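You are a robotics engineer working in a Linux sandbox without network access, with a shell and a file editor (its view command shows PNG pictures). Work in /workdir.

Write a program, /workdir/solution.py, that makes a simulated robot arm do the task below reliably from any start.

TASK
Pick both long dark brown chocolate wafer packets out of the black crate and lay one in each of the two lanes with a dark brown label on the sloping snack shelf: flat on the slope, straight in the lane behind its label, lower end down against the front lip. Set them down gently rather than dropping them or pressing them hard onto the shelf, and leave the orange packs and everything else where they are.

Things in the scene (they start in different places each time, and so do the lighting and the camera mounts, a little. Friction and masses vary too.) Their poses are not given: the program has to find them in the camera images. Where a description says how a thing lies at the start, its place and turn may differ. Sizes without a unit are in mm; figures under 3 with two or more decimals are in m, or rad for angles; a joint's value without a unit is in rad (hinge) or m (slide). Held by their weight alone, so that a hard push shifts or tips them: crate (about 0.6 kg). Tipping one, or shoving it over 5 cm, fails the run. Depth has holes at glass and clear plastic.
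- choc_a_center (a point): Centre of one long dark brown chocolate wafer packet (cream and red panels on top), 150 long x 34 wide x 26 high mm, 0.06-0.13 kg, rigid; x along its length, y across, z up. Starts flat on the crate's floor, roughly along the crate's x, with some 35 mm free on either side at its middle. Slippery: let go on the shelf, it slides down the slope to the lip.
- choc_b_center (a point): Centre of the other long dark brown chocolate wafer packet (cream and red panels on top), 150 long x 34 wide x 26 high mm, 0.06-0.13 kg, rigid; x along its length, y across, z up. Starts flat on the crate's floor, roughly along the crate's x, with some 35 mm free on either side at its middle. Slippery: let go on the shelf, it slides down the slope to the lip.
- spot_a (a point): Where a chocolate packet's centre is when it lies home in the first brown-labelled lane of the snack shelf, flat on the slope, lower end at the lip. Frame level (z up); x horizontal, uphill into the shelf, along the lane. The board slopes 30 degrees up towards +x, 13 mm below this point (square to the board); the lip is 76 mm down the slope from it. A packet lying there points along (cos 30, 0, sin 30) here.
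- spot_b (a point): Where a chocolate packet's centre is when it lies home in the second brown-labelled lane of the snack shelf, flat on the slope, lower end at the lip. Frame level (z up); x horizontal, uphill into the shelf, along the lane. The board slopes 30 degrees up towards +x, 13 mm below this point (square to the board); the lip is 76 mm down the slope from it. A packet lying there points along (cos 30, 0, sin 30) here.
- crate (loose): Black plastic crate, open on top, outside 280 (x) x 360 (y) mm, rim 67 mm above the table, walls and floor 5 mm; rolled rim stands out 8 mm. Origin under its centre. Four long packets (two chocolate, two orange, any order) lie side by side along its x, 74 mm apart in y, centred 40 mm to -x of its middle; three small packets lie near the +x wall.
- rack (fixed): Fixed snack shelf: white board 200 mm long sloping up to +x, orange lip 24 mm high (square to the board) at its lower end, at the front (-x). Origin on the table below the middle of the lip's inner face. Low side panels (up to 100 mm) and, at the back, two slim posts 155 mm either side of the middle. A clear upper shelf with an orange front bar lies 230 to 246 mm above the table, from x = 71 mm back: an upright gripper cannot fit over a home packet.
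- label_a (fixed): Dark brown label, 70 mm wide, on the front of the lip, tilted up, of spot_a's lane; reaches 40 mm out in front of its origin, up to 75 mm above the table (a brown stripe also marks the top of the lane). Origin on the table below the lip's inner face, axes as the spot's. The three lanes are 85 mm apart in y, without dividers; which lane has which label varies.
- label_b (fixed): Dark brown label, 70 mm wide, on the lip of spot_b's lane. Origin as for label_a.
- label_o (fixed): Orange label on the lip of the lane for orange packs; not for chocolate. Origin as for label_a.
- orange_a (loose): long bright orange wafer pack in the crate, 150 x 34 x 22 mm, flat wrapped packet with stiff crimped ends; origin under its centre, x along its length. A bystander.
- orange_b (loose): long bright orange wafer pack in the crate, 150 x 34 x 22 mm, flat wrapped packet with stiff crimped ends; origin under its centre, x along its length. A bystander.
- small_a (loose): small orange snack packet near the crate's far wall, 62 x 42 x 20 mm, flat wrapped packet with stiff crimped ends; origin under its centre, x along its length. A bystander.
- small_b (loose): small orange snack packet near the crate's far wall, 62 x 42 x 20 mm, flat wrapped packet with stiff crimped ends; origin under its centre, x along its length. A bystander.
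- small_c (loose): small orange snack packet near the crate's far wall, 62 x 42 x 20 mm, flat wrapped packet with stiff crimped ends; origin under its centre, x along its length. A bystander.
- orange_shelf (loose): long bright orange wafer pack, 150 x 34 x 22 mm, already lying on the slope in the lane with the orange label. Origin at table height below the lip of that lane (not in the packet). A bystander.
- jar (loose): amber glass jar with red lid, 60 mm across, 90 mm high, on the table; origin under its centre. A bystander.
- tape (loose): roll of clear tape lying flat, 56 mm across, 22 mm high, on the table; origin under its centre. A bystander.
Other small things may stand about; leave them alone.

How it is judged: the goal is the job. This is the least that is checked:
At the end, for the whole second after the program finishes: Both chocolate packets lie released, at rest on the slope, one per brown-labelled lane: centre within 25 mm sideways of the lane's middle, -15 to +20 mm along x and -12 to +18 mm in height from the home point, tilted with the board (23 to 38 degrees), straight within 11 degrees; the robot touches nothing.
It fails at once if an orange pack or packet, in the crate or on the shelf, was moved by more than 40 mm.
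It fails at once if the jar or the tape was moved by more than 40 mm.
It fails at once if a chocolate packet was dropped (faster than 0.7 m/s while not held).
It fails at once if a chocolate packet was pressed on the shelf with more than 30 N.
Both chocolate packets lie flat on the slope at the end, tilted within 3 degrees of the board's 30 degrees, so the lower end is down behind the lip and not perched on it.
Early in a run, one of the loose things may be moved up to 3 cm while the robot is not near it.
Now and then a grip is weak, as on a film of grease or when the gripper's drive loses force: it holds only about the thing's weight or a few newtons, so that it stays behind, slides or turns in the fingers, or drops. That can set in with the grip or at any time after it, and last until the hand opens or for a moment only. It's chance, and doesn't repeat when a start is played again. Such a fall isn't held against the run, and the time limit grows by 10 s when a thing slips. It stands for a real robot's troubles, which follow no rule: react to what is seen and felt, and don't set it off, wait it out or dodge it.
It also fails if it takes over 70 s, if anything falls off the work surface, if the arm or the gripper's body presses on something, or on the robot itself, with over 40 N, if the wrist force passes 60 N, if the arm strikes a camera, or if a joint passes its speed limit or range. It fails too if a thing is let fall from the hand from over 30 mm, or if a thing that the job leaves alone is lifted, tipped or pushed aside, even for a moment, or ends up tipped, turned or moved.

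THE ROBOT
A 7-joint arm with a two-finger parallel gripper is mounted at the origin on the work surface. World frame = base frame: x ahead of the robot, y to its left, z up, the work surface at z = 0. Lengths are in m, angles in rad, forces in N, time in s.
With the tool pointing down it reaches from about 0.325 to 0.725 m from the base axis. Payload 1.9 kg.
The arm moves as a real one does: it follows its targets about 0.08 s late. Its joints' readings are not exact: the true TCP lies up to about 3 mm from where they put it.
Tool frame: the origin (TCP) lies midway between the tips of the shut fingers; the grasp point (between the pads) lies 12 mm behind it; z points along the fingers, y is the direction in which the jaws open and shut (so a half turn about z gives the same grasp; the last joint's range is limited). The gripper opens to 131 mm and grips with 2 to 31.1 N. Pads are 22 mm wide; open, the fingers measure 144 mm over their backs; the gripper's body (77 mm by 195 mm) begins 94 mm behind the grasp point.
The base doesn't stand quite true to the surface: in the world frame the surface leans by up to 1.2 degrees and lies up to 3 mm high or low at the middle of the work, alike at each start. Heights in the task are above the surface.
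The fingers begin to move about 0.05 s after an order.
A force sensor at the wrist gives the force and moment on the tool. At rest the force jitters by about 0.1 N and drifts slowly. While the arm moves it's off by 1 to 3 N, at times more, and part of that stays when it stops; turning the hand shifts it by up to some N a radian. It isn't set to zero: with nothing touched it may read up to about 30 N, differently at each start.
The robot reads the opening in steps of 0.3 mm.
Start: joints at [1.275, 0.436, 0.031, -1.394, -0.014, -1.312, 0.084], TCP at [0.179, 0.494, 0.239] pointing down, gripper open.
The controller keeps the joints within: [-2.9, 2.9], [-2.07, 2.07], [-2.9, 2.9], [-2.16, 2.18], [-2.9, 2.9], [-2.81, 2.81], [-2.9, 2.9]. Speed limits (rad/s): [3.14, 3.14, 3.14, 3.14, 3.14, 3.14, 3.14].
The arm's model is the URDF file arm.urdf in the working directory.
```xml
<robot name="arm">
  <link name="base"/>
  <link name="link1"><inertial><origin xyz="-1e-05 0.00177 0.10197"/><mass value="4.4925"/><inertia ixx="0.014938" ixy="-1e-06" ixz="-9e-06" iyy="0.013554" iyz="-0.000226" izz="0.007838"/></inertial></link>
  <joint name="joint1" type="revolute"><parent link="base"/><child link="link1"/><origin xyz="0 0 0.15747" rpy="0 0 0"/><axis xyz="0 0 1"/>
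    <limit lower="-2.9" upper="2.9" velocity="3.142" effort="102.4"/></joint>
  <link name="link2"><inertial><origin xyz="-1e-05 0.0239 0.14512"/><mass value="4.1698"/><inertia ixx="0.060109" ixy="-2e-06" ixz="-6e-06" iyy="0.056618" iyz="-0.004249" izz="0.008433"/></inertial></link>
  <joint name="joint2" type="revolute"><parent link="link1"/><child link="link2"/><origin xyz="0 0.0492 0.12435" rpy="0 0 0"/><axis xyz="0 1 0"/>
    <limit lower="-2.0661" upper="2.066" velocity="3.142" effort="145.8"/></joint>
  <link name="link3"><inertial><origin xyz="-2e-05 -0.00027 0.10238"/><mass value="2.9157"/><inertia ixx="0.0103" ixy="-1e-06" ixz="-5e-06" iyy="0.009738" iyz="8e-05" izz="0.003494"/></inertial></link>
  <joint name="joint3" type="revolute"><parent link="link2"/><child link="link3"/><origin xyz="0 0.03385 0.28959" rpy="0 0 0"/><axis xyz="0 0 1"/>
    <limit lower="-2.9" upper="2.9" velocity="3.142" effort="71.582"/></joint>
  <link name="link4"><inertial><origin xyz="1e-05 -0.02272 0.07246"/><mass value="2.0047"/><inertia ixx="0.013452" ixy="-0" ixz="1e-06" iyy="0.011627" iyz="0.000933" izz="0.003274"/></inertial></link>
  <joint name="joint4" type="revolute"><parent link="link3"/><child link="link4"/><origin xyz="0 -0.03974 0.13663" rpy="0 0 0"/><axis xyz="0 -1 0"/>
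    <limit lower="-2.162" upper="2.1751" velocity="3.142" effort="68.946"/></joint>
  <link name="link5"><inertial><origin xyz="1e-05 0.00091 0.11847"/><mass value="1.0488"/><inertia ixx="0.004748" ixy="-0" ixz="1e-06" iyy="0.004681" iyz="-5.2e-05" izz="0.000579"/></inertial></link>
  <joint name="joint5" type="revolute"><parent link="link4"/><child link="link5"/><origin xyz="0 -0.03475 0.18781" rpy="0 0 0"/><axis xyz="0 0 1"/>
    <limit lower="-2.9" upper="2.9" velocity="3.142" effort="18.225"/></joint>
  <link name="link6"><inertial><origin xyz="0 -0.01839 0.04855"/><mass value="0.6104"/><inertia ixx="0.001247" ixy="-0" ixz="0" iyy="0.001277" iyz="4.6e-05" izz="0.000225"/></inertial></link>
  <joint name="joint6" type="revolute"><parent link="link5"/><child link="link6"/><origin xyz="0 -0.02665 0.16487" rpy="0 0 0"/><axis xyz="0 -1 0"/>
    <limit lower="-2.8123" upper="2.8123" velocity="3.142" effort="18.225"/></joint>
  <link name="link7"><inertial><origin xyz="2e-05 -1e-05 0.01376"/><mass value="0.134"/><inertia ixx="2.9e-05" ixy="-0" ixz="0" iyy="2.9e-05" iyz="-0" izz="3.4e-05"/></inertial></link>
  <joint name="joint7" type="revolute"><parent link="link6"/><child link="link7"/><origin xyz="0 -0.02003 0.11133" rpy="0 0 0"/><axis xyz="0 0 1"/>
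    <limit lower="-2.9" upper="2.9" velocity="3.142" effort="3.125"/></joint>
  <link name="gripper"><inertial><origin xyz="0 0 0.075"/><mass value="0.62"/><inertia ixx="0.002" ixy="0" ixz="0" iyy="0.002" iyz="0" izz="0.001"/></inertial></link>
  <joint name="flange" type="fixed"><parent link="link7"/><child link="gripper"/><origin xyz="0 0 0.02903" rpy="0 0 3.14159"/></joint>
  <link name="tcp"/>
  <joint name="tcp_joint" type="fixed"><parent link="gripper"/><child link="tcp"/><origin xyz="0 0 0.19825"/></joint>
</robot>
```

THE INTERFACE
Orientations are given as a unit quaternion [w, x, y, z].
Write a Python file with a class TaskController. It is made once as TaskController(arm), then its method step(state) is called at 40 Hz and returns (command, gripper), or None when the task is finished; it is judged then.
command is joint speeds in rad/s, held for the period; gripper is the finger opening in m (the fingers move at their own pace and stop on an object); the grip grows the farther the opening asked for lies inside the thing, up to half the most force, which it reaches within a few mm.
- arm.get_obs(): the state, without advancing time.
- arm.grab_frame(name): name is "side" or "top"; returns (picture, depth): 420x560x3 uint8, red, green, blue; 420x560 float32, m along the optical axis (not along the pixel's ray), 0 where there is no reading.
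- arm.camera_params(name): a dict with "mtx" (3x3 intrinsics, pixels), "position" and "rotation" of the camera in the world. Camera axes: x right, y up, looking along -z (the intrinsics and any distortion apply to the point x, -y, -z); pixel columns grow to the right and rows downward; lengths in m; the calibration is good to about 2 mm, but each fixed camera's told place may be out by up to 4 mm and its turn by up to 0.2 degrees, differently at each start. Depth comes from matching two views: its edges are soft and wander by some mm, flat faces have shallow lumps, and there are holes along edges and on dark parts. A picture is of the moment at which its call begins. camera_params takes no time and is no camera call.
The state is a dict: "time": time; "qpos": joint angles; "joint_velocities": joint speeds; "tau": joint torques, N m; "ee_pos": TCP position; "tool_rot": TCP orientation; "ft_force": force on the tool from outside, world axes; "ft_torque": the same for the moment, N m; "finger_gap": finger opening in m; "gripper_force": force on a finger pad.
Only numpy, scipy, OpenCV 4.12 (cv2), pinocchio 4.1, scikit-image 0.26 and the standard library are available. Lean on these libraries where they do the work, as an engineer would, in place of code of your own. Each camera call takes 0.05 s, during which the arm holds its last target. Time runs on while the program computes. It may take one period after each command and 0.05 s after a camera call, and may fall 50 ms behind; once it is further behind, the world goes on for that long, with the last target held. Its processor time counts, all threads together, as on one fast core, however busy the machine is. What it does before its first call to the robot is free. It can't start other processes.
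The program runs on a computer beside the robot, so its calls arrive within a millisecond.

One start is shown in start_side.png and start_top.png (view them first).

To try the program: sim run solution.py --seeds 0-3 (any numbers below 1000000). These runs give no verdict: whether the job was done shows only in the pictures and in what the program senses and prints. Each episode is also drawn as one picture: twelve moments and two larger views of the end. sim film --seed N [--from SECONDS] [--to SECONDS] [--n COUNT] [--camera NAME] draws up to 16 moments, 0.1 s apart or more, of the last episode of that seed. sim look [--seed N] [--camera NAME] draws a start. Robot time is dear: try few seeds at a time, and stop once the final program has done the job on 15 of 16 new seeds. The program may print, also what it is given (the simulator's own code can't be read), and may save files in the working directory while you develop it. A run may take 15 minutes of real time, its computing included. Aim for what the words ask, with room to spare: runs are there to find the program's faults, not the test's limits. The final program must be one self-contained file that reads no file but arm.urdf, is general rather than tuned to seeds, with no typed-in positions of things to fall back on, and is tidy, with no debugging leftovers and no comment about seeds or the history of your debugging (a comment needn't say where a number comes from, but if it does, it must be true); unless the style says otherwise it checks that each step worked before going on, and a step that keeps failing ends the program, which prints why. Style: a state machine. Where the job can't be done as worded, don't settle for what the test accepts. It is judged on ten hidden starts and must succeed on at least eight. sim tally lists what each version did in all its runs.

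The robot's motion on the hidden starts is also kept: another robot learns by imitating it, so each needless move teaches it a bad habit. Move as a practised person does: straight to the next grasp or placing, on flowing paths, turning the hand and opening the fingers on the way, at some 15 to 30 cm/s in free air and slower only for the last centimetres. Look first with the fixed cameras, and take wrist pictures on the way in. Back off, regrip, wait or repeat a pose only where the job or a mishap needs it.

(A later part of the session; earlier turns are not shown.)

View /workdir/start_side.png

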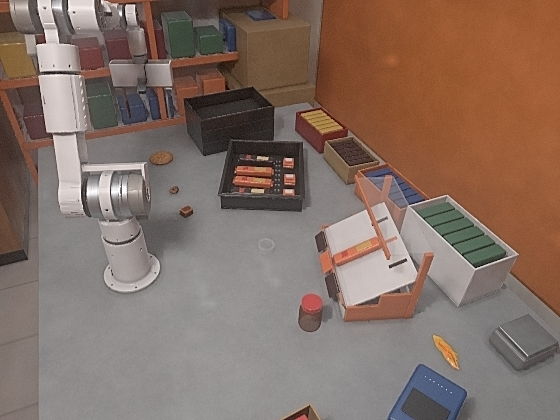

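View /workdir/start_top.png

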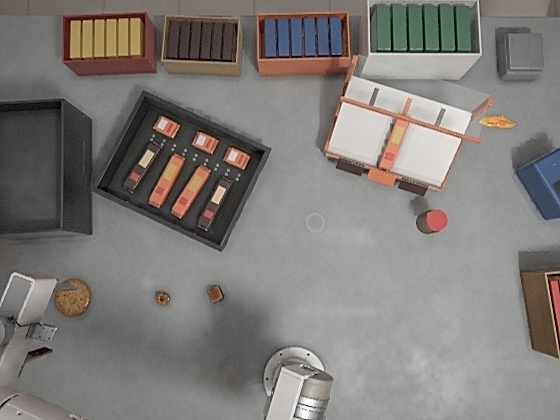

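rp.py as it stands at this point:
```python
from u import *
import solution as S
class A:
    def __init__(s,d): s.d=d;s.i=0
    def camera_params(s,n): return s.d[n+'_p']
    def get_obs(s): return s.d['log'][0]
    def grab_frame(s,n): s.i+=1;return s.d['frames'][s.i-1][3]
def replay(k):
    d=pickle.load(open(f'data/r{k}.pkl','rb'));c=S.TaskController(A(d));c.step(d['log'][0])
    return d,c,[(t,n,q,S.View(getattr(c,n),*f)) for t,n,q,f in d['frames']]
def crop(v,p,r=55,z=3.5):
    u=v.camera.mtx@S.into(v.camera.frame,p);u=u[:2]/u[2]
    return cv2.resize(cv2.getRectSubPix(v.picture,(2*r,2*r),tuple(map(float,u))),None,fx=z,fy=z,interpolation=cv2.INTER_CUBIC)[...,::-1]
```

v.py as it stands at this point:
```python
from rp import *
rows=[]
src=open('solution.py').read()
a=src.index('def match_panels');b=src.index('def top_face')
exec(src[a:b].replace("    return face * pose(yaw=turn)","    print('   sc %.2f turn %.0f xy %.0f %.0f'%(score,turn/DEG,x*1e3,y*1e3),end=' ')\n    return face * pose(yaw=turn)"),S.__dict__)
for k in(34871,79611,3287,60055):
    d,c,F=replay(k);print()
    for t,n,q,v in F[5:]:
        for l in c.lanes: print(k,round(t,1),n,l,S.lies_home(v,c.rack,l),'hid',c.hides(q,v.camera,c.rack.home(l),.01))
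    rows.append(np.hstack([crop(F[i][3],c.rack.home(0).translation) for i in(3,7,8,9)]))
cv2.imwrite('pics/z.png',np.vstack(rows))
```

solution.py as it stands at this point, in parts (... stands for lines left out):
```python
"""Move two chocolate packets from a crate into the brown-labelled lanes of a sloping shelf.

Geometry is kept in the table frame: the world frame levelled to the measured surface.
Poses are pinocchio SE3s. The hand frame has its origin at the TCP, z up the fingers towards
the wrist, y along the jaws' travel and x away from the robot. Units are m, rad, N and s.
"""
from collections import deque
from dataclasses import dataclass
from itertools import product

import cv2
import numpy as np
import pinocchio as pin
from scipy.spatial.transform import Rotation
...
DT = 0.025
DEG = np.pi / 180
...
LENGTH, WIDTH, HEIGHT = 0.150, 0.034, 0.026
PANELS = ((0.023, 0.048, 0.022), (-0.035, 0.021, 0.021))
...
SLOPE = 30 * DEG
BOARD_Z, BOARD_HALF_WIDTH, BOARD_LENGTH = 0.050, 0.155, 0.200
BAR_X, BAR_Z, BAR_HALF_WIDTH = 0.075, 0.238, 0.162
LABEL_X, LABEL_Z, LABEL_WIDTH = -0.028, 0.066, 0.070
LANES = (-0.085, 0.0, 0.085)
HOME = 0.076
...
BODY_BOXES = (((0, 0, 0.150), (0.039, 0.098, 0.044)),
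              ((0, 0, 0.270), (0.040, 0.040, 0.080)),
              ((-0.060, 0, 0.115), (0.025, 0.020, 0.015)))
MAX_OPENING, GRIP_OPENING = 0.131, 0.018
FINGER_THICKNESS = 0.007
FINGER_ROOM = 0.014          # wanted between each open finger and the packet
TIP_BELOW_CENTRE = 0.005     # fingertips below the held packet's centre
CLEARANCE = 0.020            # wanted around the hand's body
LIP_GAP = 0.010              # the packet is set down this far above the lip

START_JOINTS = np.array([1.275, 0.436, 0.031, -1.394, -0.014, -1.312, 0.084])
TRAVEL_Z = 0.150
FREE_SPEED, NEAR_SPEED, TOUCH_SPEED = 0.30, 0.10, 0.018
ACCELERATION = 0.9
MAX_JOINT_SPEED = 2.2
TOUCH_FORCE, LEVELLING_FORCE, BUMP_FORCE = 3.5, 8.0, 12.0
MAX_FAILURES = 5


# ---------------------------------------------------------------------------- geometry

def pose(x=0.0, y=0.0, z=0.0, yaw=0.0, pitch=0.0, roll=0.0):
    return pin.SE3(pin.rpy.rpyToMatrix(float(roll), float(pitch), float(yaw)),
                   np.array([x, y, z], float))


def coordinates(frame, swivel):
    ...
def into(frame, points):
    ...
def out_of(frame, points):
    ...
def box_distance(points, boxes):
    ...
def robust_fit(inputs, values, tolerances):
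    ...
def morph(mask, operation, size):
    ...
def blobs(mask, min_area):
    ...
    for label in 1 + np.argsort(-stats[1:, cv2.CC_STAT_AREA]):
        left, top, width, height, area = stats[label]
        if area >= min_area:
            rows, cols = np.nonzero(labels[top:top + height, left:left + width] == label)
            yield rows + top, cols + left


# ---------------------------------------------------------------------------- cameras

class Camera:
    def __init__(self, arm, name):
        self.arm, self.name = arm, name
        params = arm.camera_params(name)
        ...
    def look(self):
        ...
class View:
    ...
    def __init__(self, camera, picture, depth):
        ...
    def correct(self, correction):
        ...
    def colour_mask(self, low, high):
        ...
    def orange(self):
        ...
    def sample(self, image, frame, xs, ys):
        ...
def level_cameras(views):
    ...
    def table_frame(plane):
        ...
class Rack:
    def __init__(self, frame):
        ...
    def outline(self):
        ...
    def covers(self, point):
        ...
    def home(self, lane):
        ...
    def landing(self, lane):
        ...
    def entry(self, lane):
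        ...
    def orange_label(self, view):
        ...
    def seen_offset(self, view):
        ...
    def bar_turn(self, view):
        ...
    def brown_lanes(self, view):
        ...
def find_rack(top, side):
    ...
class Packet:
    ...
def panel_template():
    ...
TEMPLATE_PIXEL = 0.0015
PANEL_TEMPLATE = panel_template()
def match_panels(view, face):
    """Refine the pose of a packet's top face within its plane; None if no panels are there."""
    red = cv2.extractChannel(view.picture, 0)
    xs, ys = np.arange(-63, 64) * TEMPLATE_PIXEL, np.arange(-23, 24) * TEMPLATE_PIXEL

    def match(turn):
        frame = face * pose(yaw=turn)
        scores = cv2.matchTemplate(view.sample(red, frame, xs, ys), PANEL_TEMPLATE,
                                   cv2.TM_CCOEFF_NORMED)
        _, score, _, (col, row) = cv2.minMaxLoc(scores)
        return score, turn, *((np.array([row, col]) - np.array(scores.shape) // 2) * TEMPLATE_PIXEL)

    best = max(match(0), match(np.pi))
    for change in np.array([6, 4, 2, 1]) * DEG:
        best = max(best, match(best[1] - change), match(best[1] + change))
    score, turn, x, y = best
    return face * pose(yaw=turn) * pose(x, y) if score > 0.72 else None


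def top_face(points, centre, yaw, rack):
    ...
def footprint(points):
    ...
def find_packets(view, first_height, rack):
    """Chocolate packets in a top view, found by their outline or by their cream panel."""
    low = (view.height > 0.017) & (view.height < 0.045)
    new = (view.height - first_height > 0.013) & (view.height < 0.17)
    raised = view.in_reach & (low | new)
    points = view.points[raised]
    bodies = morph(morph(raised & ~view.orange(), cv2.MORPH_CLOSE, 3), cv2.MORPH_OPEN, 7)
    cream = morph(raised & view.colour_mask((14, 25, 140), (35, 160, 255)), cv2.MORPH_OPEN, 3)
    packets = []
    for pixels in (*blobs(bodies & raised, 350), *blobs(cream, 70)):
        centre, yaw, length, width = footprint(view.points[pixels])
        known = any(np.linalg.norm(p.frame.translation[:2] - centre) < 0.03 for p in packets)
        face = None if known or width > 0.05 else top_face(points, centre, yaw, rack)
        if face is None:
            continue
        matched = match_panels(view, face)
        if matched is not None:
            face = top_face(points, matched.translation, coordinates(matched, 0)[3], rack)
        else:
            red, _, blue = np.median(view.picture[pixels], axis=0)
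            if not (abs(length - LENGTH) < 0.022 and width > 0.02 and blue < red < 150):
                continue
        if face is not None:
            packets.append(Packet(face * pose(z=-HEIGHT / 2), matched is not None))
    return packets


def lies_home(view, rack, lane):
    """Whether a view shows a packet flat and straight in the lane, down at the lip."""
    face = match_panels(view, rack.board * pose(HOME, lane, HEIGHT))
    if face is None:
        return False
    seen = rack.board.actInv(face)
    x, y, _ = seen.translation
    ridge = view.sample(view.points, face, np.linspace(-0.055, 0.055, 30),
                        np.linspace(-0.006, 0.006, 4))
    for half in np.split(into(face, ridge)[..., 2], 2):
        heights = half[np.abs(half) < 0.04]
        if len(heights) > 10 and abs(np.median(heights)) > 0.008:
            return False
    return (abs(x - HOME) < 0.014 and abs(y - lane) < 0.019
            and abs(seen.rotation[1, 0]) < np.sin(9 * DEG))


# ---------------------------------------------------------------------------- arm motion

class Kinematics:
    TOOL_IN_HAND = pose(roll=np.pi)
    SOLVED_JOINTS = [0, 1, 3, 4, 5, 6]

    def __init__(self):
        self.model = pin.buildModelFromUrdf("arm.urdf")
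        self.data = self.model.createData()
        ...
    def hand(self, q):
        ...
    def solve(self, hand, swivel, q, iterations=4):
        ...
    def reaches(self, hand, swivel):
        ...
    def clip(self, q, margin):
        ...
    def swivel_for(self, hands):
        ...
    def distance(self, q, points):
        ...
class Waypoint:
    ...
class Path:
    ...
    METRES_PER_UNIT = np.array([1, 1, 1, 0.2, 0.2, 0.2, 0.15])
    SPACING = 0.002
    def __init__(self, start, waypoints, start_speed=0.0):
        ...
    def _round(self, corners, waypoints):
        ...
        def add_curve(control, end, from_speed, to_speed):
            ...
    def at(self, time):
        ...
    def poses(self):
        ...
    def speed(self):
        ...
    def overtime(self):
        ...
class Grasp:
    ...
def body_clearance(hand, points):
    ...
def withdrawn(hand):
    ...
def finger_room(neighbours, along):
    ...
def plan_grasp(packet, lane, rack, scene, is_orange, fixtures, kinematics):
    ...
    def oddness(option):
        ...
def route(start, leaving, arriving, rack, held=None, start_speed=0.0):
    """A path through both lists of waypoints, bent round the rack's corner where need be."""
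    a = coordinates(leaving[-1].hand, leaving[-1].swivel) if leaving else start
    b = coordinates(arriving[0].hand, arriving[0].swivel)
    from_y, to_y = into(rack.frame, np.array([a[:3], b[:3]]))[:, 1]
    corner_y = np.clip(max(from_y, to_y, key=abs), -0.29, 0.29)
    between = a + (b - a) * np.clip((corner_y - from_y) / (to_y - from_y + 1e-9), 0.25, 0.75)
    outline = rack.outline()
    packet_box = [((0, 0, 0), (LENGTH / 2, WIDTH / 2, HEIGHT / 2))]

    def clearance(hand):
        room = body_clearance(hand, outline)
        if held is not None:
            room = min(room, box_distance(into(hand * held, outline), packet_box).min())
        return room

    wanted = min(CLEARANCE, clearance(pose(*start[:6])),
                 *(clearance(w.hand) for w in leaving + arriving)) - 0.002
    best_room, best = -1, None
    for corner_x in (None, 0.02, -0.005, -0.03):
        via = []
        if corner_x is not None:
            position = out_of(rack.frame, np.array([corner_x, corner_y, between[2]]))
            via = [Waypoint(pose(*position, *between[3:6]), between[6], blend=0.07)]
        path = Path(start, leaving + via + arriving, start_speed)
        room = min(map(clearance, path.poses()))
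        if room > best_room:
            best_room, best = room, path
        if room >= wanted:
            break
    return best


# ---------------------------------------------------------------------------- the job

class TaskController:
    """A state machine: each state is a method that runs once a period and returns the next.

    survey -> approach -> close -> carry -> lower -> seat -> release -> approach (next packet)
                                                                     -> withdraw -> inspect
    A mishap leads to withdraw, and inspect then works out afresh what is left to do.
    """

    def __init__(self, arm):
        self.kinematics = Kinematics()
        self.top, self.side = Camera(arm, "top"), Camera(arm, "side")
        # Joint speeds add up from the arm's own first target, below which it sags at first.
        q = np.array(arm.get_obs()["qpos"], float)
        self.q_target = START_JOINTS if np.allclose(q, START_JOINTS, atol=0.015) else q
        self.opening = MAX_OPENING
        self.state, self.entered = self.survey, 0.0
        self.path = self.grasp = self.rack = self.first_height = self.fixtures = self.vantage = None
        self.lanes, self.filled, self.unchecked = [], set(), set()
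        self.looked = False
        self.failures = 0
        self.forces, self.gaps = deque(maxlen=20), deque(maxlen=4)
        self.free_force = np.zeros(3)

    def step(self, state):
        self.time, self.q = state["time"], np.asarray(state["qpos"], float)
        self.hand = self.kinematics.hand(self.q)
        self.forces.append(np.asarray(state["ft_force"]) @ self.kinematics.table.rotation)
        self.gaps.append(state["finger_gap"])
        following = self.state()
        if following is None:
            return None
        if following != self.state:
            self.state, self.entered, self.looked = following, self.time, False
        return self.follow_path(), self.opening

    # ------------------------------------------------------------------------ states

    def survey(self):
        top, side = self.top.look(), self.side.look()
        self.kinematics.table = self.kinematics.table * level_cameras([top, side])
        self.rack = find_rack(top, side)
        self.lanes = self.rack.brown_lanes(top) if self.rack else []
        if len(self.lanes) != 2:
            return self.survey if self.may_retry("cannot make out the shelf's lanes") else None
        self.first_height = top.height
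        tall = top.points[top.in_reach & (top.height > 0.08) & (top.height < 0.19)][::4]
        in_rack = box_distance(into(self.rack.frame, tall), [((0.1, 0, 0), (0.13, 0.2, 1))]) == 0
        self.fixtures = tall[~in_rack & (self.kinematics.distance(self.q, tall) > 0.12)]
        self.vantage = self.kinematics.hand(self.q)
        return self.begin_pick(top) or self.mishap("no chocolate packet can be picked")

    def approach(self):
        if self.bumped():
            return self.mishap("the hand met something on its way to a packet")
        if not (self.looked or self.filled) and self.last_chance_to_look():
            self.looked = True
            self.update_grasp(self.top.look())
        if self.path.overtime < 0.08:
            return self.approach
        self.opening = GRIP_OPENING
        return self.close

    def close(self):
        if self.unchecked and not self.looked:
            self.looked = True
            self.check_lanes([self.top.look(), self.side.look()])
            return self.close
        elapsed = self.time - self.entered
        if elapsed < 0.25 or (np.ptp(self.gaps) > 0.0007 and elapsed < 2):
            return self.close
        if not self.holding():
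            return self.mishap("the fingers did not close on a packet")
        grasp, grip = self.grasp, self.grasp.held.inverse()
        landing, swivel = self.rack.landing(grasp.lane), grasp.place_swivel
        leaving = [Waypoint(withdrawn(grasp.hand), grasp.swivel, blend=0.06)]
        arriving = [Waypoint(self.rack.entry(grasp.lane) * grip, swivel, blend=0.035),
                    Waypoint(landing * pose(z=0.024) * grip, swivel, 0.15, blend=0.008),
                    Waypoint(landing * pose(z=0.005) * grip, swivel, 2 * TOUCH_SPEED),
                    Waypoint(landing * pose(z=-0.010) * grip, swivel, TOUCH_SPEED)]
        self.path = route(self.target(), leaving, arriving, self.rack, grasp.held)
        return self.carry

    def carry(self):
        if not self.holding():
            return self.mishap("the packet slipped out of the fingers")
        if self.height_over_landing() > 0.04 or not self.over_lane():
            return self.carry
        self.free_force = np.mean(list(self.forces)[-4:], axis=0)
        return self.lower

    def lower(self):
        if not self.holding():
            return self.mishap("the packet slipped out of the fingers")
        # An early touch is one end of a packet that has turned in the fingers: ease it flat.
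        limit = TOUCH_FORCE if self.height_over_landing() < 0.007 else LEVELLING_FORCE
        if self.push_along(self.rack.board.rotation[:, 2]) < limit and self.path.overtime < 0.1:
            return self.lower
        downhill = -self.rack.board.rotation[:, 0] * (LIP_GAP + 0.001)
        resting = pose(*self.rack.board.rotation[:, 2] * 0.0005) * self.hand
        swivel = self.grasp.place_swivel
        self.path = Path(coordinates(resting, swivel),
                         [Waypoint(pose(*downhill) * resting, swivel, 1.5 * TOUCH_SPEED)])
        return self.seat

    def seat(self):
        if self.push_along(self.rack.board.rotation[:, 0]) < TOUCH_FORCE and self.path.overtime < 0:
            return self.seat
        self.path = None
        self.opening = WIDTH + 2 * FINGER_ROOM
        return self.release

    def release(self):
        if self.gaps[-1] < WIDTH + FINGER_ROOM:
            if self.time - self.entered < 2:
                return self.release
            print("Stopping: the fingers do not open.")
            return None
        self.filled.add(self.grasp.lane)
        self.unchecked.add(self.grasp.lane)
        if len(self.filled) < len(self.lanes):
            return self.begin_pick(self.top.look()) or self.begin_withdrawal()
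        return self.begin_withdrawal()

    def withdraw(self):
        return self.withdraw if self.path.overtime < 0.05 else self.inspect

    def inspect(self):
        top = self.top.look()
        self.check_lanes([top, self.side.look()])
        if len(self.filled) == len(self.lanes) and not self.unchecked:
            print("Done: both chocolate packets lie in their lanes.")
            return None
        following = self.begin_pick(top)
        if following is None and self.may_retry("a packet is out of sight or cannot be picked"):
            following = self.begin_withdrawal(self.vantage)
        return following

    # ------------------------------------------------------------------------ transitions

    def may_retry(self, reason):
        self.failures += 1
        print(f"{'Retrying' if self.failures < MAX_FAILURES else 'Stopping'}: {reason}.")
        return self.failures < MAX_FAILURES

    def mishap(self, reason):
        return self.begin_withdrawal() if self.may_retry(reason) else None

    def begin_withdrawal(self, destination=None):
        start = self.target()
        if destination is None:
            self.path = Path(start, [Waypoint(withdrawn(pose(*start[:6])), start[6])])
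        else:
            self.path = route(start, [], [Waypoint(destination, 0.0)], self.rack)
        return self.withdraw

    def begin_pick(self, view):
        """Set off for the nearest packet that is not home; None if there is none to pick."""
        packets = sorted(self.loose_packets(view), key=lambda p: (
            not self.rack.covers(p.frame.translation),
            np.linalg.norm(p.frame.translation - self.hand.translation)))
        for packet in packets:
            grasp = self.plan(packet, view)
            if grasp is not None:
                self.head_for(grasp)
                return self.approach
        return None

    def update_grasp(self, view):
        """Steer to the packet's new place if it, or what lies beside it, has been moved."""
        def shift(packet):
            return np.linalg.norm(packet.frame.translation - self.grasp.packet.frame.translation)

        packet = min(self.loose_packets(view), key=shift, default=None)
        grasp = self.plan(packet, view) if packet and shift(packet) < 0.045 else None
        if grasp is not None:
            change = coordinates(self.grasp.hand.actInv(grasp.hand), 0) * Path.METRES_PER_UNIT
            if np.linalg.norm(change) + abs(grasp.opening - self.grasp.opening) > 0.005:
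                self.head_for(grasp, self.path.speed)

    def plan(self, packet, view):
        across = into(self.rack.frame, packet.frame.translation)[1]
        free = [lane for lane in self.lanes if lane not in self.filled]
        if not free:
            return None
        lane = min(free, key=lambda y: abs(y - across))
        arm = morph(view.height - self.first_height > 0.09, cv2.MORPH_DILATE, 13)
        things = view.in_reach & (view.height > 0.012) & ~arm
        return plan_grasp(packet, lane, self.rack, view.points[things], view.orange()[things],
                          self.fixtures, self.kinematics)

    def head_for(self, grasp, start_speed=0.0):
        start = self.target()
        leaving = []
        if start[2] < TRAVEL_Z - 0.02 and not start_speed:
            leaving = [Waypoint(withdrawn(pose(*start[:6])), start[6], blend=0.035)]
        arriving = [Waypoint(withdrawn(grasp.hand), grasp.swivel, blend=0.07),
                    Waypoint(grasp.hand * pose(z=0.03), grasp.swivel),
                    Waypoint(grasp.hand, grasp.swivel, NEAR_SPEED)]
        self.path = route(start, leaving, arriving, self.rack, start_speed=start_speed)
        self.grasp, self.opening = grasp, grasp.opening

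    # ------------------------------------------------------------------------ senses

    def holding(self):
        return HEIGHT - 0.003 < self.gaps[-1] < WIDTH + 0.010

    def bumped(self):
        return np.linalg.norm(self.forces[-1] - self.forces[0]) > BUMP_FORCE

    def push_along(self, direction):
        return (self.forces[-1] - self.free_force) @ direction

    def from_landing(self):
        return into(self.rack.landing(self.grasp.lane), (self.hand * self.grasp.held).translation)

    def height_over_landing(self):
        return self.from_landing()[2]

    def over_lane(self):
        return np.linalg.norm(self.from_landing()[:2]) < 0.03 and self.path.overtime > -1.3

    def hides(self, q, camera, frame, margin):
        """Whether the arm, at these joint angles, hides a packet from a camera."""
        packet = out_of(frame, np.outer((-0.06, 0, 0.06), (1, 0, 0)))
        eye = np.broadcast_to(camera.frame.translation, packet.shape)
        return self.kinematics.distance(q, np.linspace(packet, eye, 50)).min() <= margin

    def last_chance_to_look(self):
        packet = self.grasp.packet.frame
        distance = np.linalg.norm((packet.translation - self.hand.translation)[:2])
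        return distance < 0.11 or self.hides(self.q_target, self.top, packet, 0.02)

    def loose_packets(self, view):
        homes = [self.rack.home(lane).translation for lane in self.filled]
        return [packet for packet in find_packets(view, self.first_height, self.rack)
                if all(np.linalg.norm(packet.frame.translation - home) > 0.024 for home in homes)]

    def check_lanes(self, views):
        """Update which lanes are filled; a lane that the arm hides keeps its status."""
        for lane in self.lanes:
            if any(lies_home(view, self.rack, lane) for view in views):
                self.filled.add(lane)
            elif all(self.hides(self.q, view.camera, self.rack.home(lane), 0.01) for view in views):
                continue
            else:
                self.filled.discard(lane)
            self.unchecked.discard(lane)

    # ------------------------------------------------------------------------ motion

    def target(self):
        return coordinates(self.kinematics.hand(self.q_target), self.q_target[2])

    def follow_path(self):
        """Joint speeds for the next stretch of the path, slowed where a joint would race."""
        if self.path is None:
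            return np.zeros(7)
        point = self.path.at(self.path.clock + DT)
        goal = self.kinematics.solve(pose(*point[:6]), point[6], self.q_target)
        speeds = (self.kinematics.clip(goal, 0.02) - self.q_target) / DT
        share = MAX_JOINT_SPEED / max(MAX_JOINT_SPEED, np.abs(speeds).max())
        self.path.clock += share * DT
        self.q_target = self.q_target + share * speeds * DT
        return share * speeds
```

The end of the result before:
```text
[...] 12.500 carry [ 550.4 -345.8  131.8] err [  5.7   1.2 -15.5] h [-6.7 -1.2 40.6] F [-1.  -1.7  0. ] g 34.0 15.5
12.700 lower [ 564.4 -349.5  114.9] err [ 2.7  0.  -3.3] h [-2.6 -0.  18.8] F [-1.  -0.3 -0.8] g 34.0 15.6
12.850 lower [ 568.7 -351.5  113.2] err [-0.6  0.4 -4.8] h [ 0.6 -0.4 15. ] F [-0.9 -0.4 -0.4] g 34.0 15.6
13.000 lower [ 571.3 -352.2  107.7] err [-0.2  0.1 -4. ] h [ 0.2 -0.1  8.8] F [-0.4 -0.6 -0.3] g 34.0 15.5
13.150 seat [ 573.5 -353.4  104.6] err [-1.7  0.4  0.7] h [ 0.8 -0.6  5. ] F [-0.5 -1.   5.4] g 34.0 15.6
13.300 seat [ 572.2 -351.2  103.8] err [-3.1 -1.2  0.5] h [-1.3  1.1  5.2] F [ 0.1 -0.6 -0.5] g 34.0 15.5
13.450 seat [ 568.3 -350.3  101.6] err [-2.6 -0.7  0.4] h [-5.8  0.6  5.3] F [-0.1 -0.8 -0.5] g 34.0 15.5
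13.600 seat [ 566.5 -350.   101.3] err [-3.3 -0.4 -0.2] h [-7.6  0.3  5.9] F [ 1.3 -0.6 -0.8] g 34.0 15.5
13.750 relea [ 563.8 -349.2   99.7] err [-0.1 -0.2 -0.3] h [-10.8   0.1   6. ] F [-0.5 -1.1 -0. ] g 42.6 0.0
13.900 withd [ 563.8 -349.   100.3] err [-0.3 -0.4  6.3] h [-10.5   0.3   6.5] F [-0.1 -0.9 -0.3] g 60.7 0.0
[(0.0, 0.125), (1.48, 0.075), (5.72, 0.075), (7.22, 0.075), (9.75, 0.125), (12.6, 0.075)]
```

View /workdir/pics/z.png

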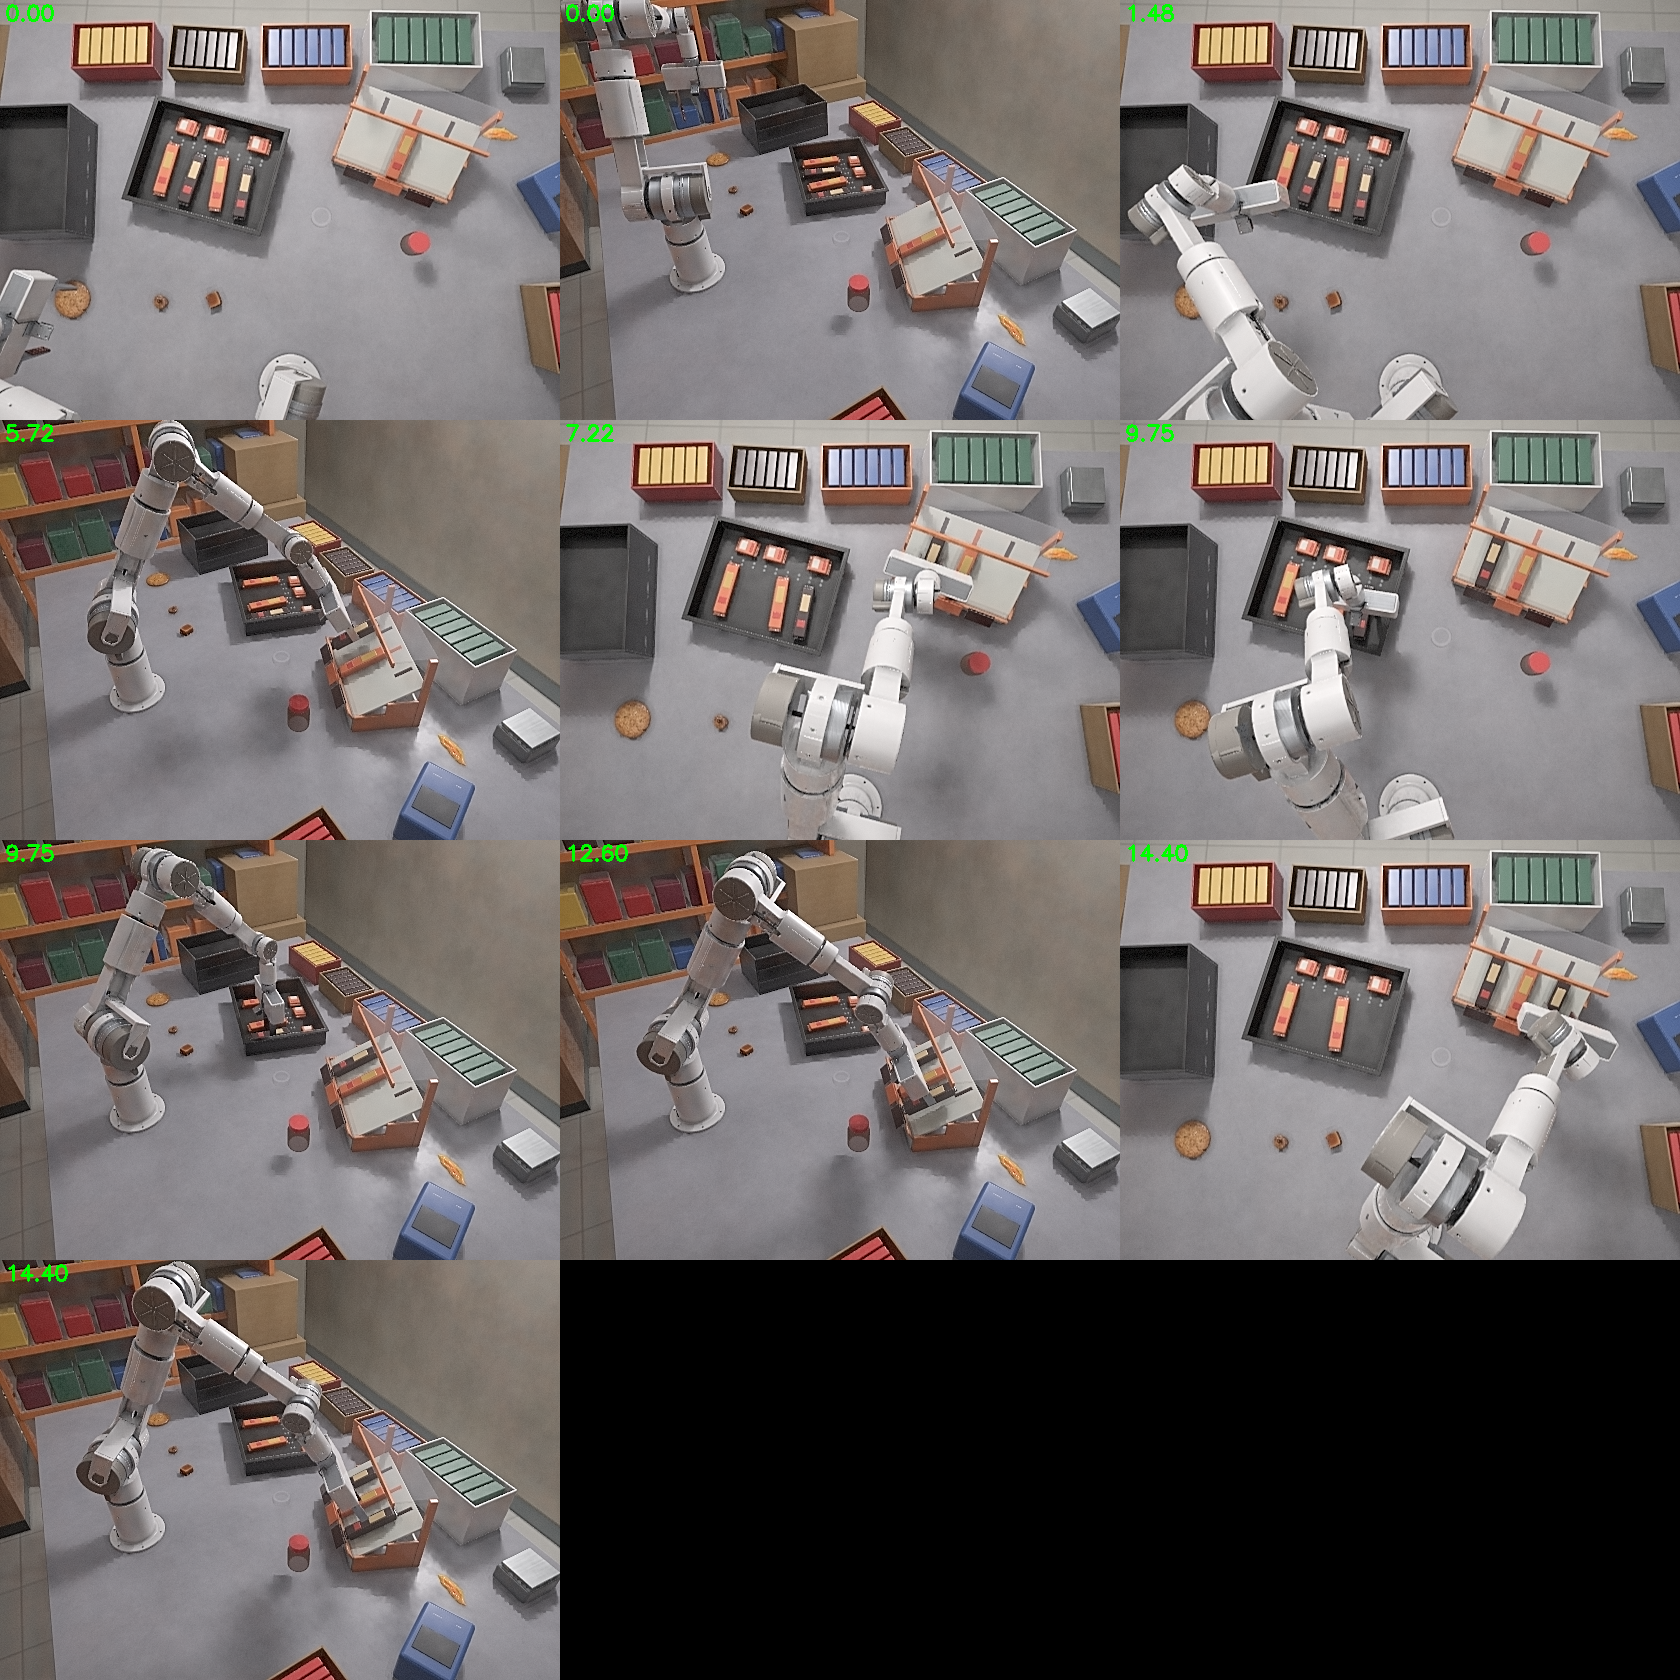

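```bash
cd /workdir; python - <<'E'
s=open('solution.py').read()
def R(a,b):
    global s
    assert s.count(a)==1,a
    s=s.replace(a,b)
def B(a,b,c):
    global s
    i=s.index(a);j=s.index(b,i);s=s[:i]+c+s[j:]
B("def lies_home","# ------------------------------------------------------------------------"+"---- arm motion",'''def lies_home(view, rack, lane):
    """Whether a view's depth shows a packet level and straight in the lane, down at the lip."""
    frame = rack.board * pose(0, lane)
    xs, ys = np.arange(0.012, 0.108, 0.002), np.arange(-0.042, 0.043, 0.002)
    heights = into(frame, view.sample(view.points, frame * pose(z=HEIGHT), xs, ys))[..., 2]
    ridge = []
    for x, band in zip(np.split(xs, 6), np.split(heights, 6)):
        raised = (band > 0.6 * HEIGHT) & (band < 0.07)
        if raised.mean() > 0.15:
            ridge.append((x.mean(), ys[np.nonzero(raised)[1]].mean(), np.median(band[raised])))
        elif not ridge:
            return False
    if len(ridge) < 5:
        return False
    x, y, z = np.transpose(ridge)
    (skew, tilt), (aside, top) = np.polyfit(x - HOME, np.c_[y, z], 1)
    return abs(skew) < 9 * DEG and abs(aside) < 0.018 and abs(tilt) < 6 * DEG and top < WIDTH + 0.004


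''')
R("score > 0.72","score > 0.68")
R('''            if not (abs(length - LENGTH) < 0.022 and width > 0.02 and blue < red < 150):''','''            shortest = 0.10 if rack.covers(face.translation) else 0.13   # the bar may hide an end
            if not (shortest < length < 0.175 and width > 0.02 and blue < red < 150):''')
B("    def carry(self)","    def seat(self)",'''    def carry(self):
        if not self.holding():
            return self.mishap("the packet slipped out of the fingers")
        if self.bumped(2 * BUMP_FORCE):
            print("Stopping: the carried packet ran into something.")
            return None
        if self.from_landing()[2] > 0.04 or np.linalg.norm(self.from_landing()[:2]) > 0.03:
            self.lifted = True
        elif self.lifted:
            self.free_force = np.mean(list(self.forces)[-4:], axis=0)
            return self.lower
        return self.carry

    def lower(self):
        if not self.holding():
            return self.mishap("the packet slipped out of the fingers")
        uphill, _, normal = self.rack.board.rotation.T
        along, _, height = self.from_landing()
        # An early touch may be one end of a packet that has turned in the fingers: ease it flat.
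        early = height > 0.008
        touching = self.push_along(normal) > (LEVELLING_FORCE if early else TOUCH_FORCE)
        if self.path.clock < 0.3 or (not touching and self.path.overtime < 0.1):
            return self.lower
        if early and along < SECOND_LANDING / 2:
            # Its lower end may be on the lip: land once more, farther up the slope.
            self.creep(0.001 * normal, [0.003 * normal + SECOND_LANDING * uphill,
                                        -(height + 0.008) * normal + SECOND_LANDING * uphill])
            return self.lower
        self.creep(0.0005 * normal, [0.0005 * normal - (along + LIP_GAP + 0.001) * uphill])
        return self.seat

''')
R("        return self.carry\n\n    def carry","        self.lifted = False\n        return self.carry\n\n    def carry")
R("        self.looked = False\n        self.failures","        self.looked = self.lifted = False\n        self.failures")
R("LIP_GAP = 0.010              # the packet is set down this far above the lip\n","LIP_GAP = 0.010              # the packet lands this far up the slope from the lip\nSECOND_LANDING = 0.018       # and this much farther if it touches too early\n")
R("if self.bumped():","if self.bumped(BUMP_FORCE):")
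R('''    def bumped(self):
        return np.linalg.norm(self.forces[-1] - self.forces[0]) > BUMP_FORCE''','''    def bumped(self, limit):
        return np.linalg.norm(self.forces[-1] - np.median(self.forces, axis=0)) > limit''')
B("    def height_over_landing","    def hides","")
B("    def inspect(self)","    def begin_pick",'''    def inspect(self):
        top = self.top.look()
        if not self.check_lanes([top, self.side.look()]):
            return None
        if len(self.filled) == len(self.lanes) and not self.unchecked:
            print("Done: both chocolate packets lie in their lanes.")
            return None
        return self.begin_pick(top) or self.mishap("a packet is out of sight or cannot be picked")

    # ------------------------------------------------------------------------ transitions

    def may_retry(self, reason):
        self.failures[reason] += 1
        allowed = self.failures[reason] < MAX_FAILURES
        print(f"{'Retrying' if allowed else 'Stopping'}: {reason}.")
        return allowed

    def mishap(self, reason):
        """Open the hand, and move it just far enough aside to see what lies below it."""
        if not self.may_retry(reason):
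            return None
        self.opening = self.grasp.opening
        start, speed, leaving = self.target(), 0.0, []
        hand = pose(*start[:6])
        if self.path is not None and self.path.speed > NEAR_SPEED:
            ahead = self.path.at(self.path.clock + self.path.speed / (2 * ACCELERATION))
            if ahead[2] > start[2] - 0.003:
                hand, speed = pose(*ahead[:6]), self.path.speed
                leaving.append(Waypoint(hand, ahead[6], blend=0.02))
        if hand.translation[2] < TRAVEL_Z - 0.02:
            leaving.append(Waypoint(withdrawn(hand), start[6], blend=0.035))
        self.path = route(start, leaving, [self.vantage()], self.rack, start_speed=speed)
        return self.withdraw

    def vantage(self):
        """The nearest pose along the rack's front that shows the top camera the hand's spot."""
        spot = pose(*self.hand.translation[:2], 0.04, yaw=self.target()[3])
        across = into(self.rack.frame, spot.translation)[1]
        choice = Waypoint(self.kinematics.hand(START_JOINTS), 0.0)
        for shift in (-0.2, 0.2, -0.27, 0.27, -0.35, 0.35):
            hand = self.rack.frame * pose(-0.02, across + shift, 0.20, pitch=-10 * DEG)
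            swivel = self.kinematics.swivel_for([hand])
            if swivel is not None:
                q = self.kinematics.solve(hand, swivel, self.q_target, 20)
                if not self.hides(q, self.top, spot, 0.04):
                    return Waypoint(hand, swivel)
        return choice

    def stand_back(self):
        """Draw the open hand back from a lane until the side camera can see the packet."""
        start = self.target()
        hand = pose(*start[:6]) * pose(z=0.12)
        self.path = Path(start, [Waypoint(hand, start[6])])
        return self.withdraw

''')
R("        choice = Waypoint(self.kinematics.hand(START_JOINTS), 0.0)\n","")
R("        return choice\n","        return Waypoint(self.kinematics.hand(START_JOINTS), 0.0)\n")
s=s.replace("self.begin_withdrawal()","self.stand_back()")
R("self.failures = 0","self.failures = Counter()");R("import deque","import Counter, deque");R("MAX_FAILURES = 5","MAX_FAILURES = 4             # of one kind")
R(" = self.vantage = None"," = None")
R('''        self.vantage = self.kinematics.hand(self.q)
        return self.begin_pick(top) or self.mishap("no chocolate packet can be picked")
''','''        return self.begin_pick(top) or self.survey_again("no chocolate packet can be picked")
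''')
R('''return self.survey if self.may_retry("cannot make out the shelf's lanes") else None''','''return self.survey_again("cannot make out the shelf's lanes")''')
R("    def mishap(self, reason):",'''    def survey_again(self, reason):
        return self.survey if self.may_retry(reason) else None

    def mishap(self, reason):''')
R('''            self.check_lanes([self.top.look(), self.side.look()])
            return self.close
''','''            return self.close if self.check_lanes([self.top.look(), self.side.look()]) else None
''')
B("    def check_lanes","    # ------------------------------------------------------------------------ motion",'''    def check_lanes(self, views):
        """Update which lanes are filled, as far as the arm lets them be seen; False to give up."""
        for lane in self.lanes:
            home = self.rack.home(lane)
            clear = [view for view in views if not self.hides(self.q, view.camera, home, 0.015)]
            if any(lies_home(view, self.rack, lane) for view in clear):
                self.filled.add(lane)
            elif lane in self.filled and len(clear) >= (1 if lane in self.unchecked else 2):
                self.filled.remove(lane)
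                if not self.may_retry("a packet does not lie home in its lane"):
                    return False
            if clear:
                self.unchecked.discard(lane)
        return True

''')
R("    def follow_path(self):",'''    def creep(self, relief, offsets):
        """Ease off a contact at once, then move slowly through offsets from the hand's pose."""
        swivel = self.q_target[2]
        self.path = Path(coordinates(pose(*relief) * self.hand, swivel),
                         [Waypoint(pose(*offset) * self.hand, swivel, 1.5 * TOUCH_SPEED, 0.002)
                          for offset in offsets])

    def follow_path(self):''')
R("abs(grasp.opening - self.grasp.opening) > 0.005","abs(grasp.opening - self.grasp.opening) > 0.006")
open('solution.py','w').write(s)
E
cat > v.py <<'E'
from rp import *
import glob
src=open('solution.py').read()
a=src.index('def lies_home');b=src.index('class Kinem')
exec(src[a:b].replace("    return abs(skew)","    print('[%d %.0f %.0f %.0f %.0f]'%(len(x),skew/DEG,tilt/DEG,aside*1e3,top*1e3),end='')\n    return abs(skew)"),S.__dict__)
for f in glob.glob('data/r*.pkl'):
    k=f[6:-4];d,c,F=replay(k);print('\n',k,end=' ')
    for t,n,q,v in F[5:]:
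        for l in c.lanes:
          if not c.hides(q,v.camera,c.rack.home(l),.015): print(' |%.0f'%t,n[0],round(l/.085),end='');print('TF'[not S.lies_home(v,c.rack,l)],end='')
E
python v.py
```

```text

 57772  |10 t -1F |10 t 1[6 5 -1 3 24]T |10 s -1F |10 s 1[6 -3 -2 -4 23]T |15 t 1[6 3 -0 3 25]T
 3287  |10 t -1F |10 t 1[6 -3 5 0 25]T |10 s -1F |10 s 1[6 -1 -0 -4 23]T |14 t 1[6 -2 3 1 24]T
 60055  |9 t 0F |9 t 1[6 -1 -2 2 25]T |9 s 0F |9 s 1[6 -2 -2 -1 25]T
 34871  |10 t -1F |10 t 0[6 2 0 -5 25]T |10 s -1F |10 s 0[6 3 2 -4 25]T |15 t 0[6 2 1 -5 25]T |19 t -1[6 4 3 -4 25]T |19 t 0[6 3 1 -5 25]T |19 s -1[6 1 2 -4 25]T |19 s 0[6 1 0 -4 24]T
 60338  |11 t -1F |11 t 0[6 1 -0 2 26]T |11 s -1F |11 s 0[6 2 4 3 25]T
 96747  |9 t 0F |9 t 1[6 1 1 -3 25]T |9 s 0F |9 s 1[6 5 5 -2 25]T
 61960  |10 t -1F |10 t 1[6 -1 1 -8 23]T |10 s -1F |10 s 1[6 3 3 -5 23]T |15 t 1[6 -1 -0 -7 23]T
 79611  |10 t 0F |10 t 1[6 1 1 -0 25]T |10 s 0F |10 s 1[6 -2 -2 -1 22]T |19 t 0[6 1 4 1 26]T |19 t 1[6 1 1 0 26]T |19 s 0[6 -1 -1 0 25]T |19 s 1[6 -0 -0 1 24]T
 19084  |10 t 0F |10 t 1[6 3 2 2 27]T |10 s 0F |10 s 1[6 -2 -2 3 24]T |15 t 1[6 3 0 3 25]T
 20864  |10 t 0F |10 t 1[6 -3 1 3 26]T |10 s 0F |10 s 1[6 1 0 6 27]T |15 t 1[6 4 3 3 26]T
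```

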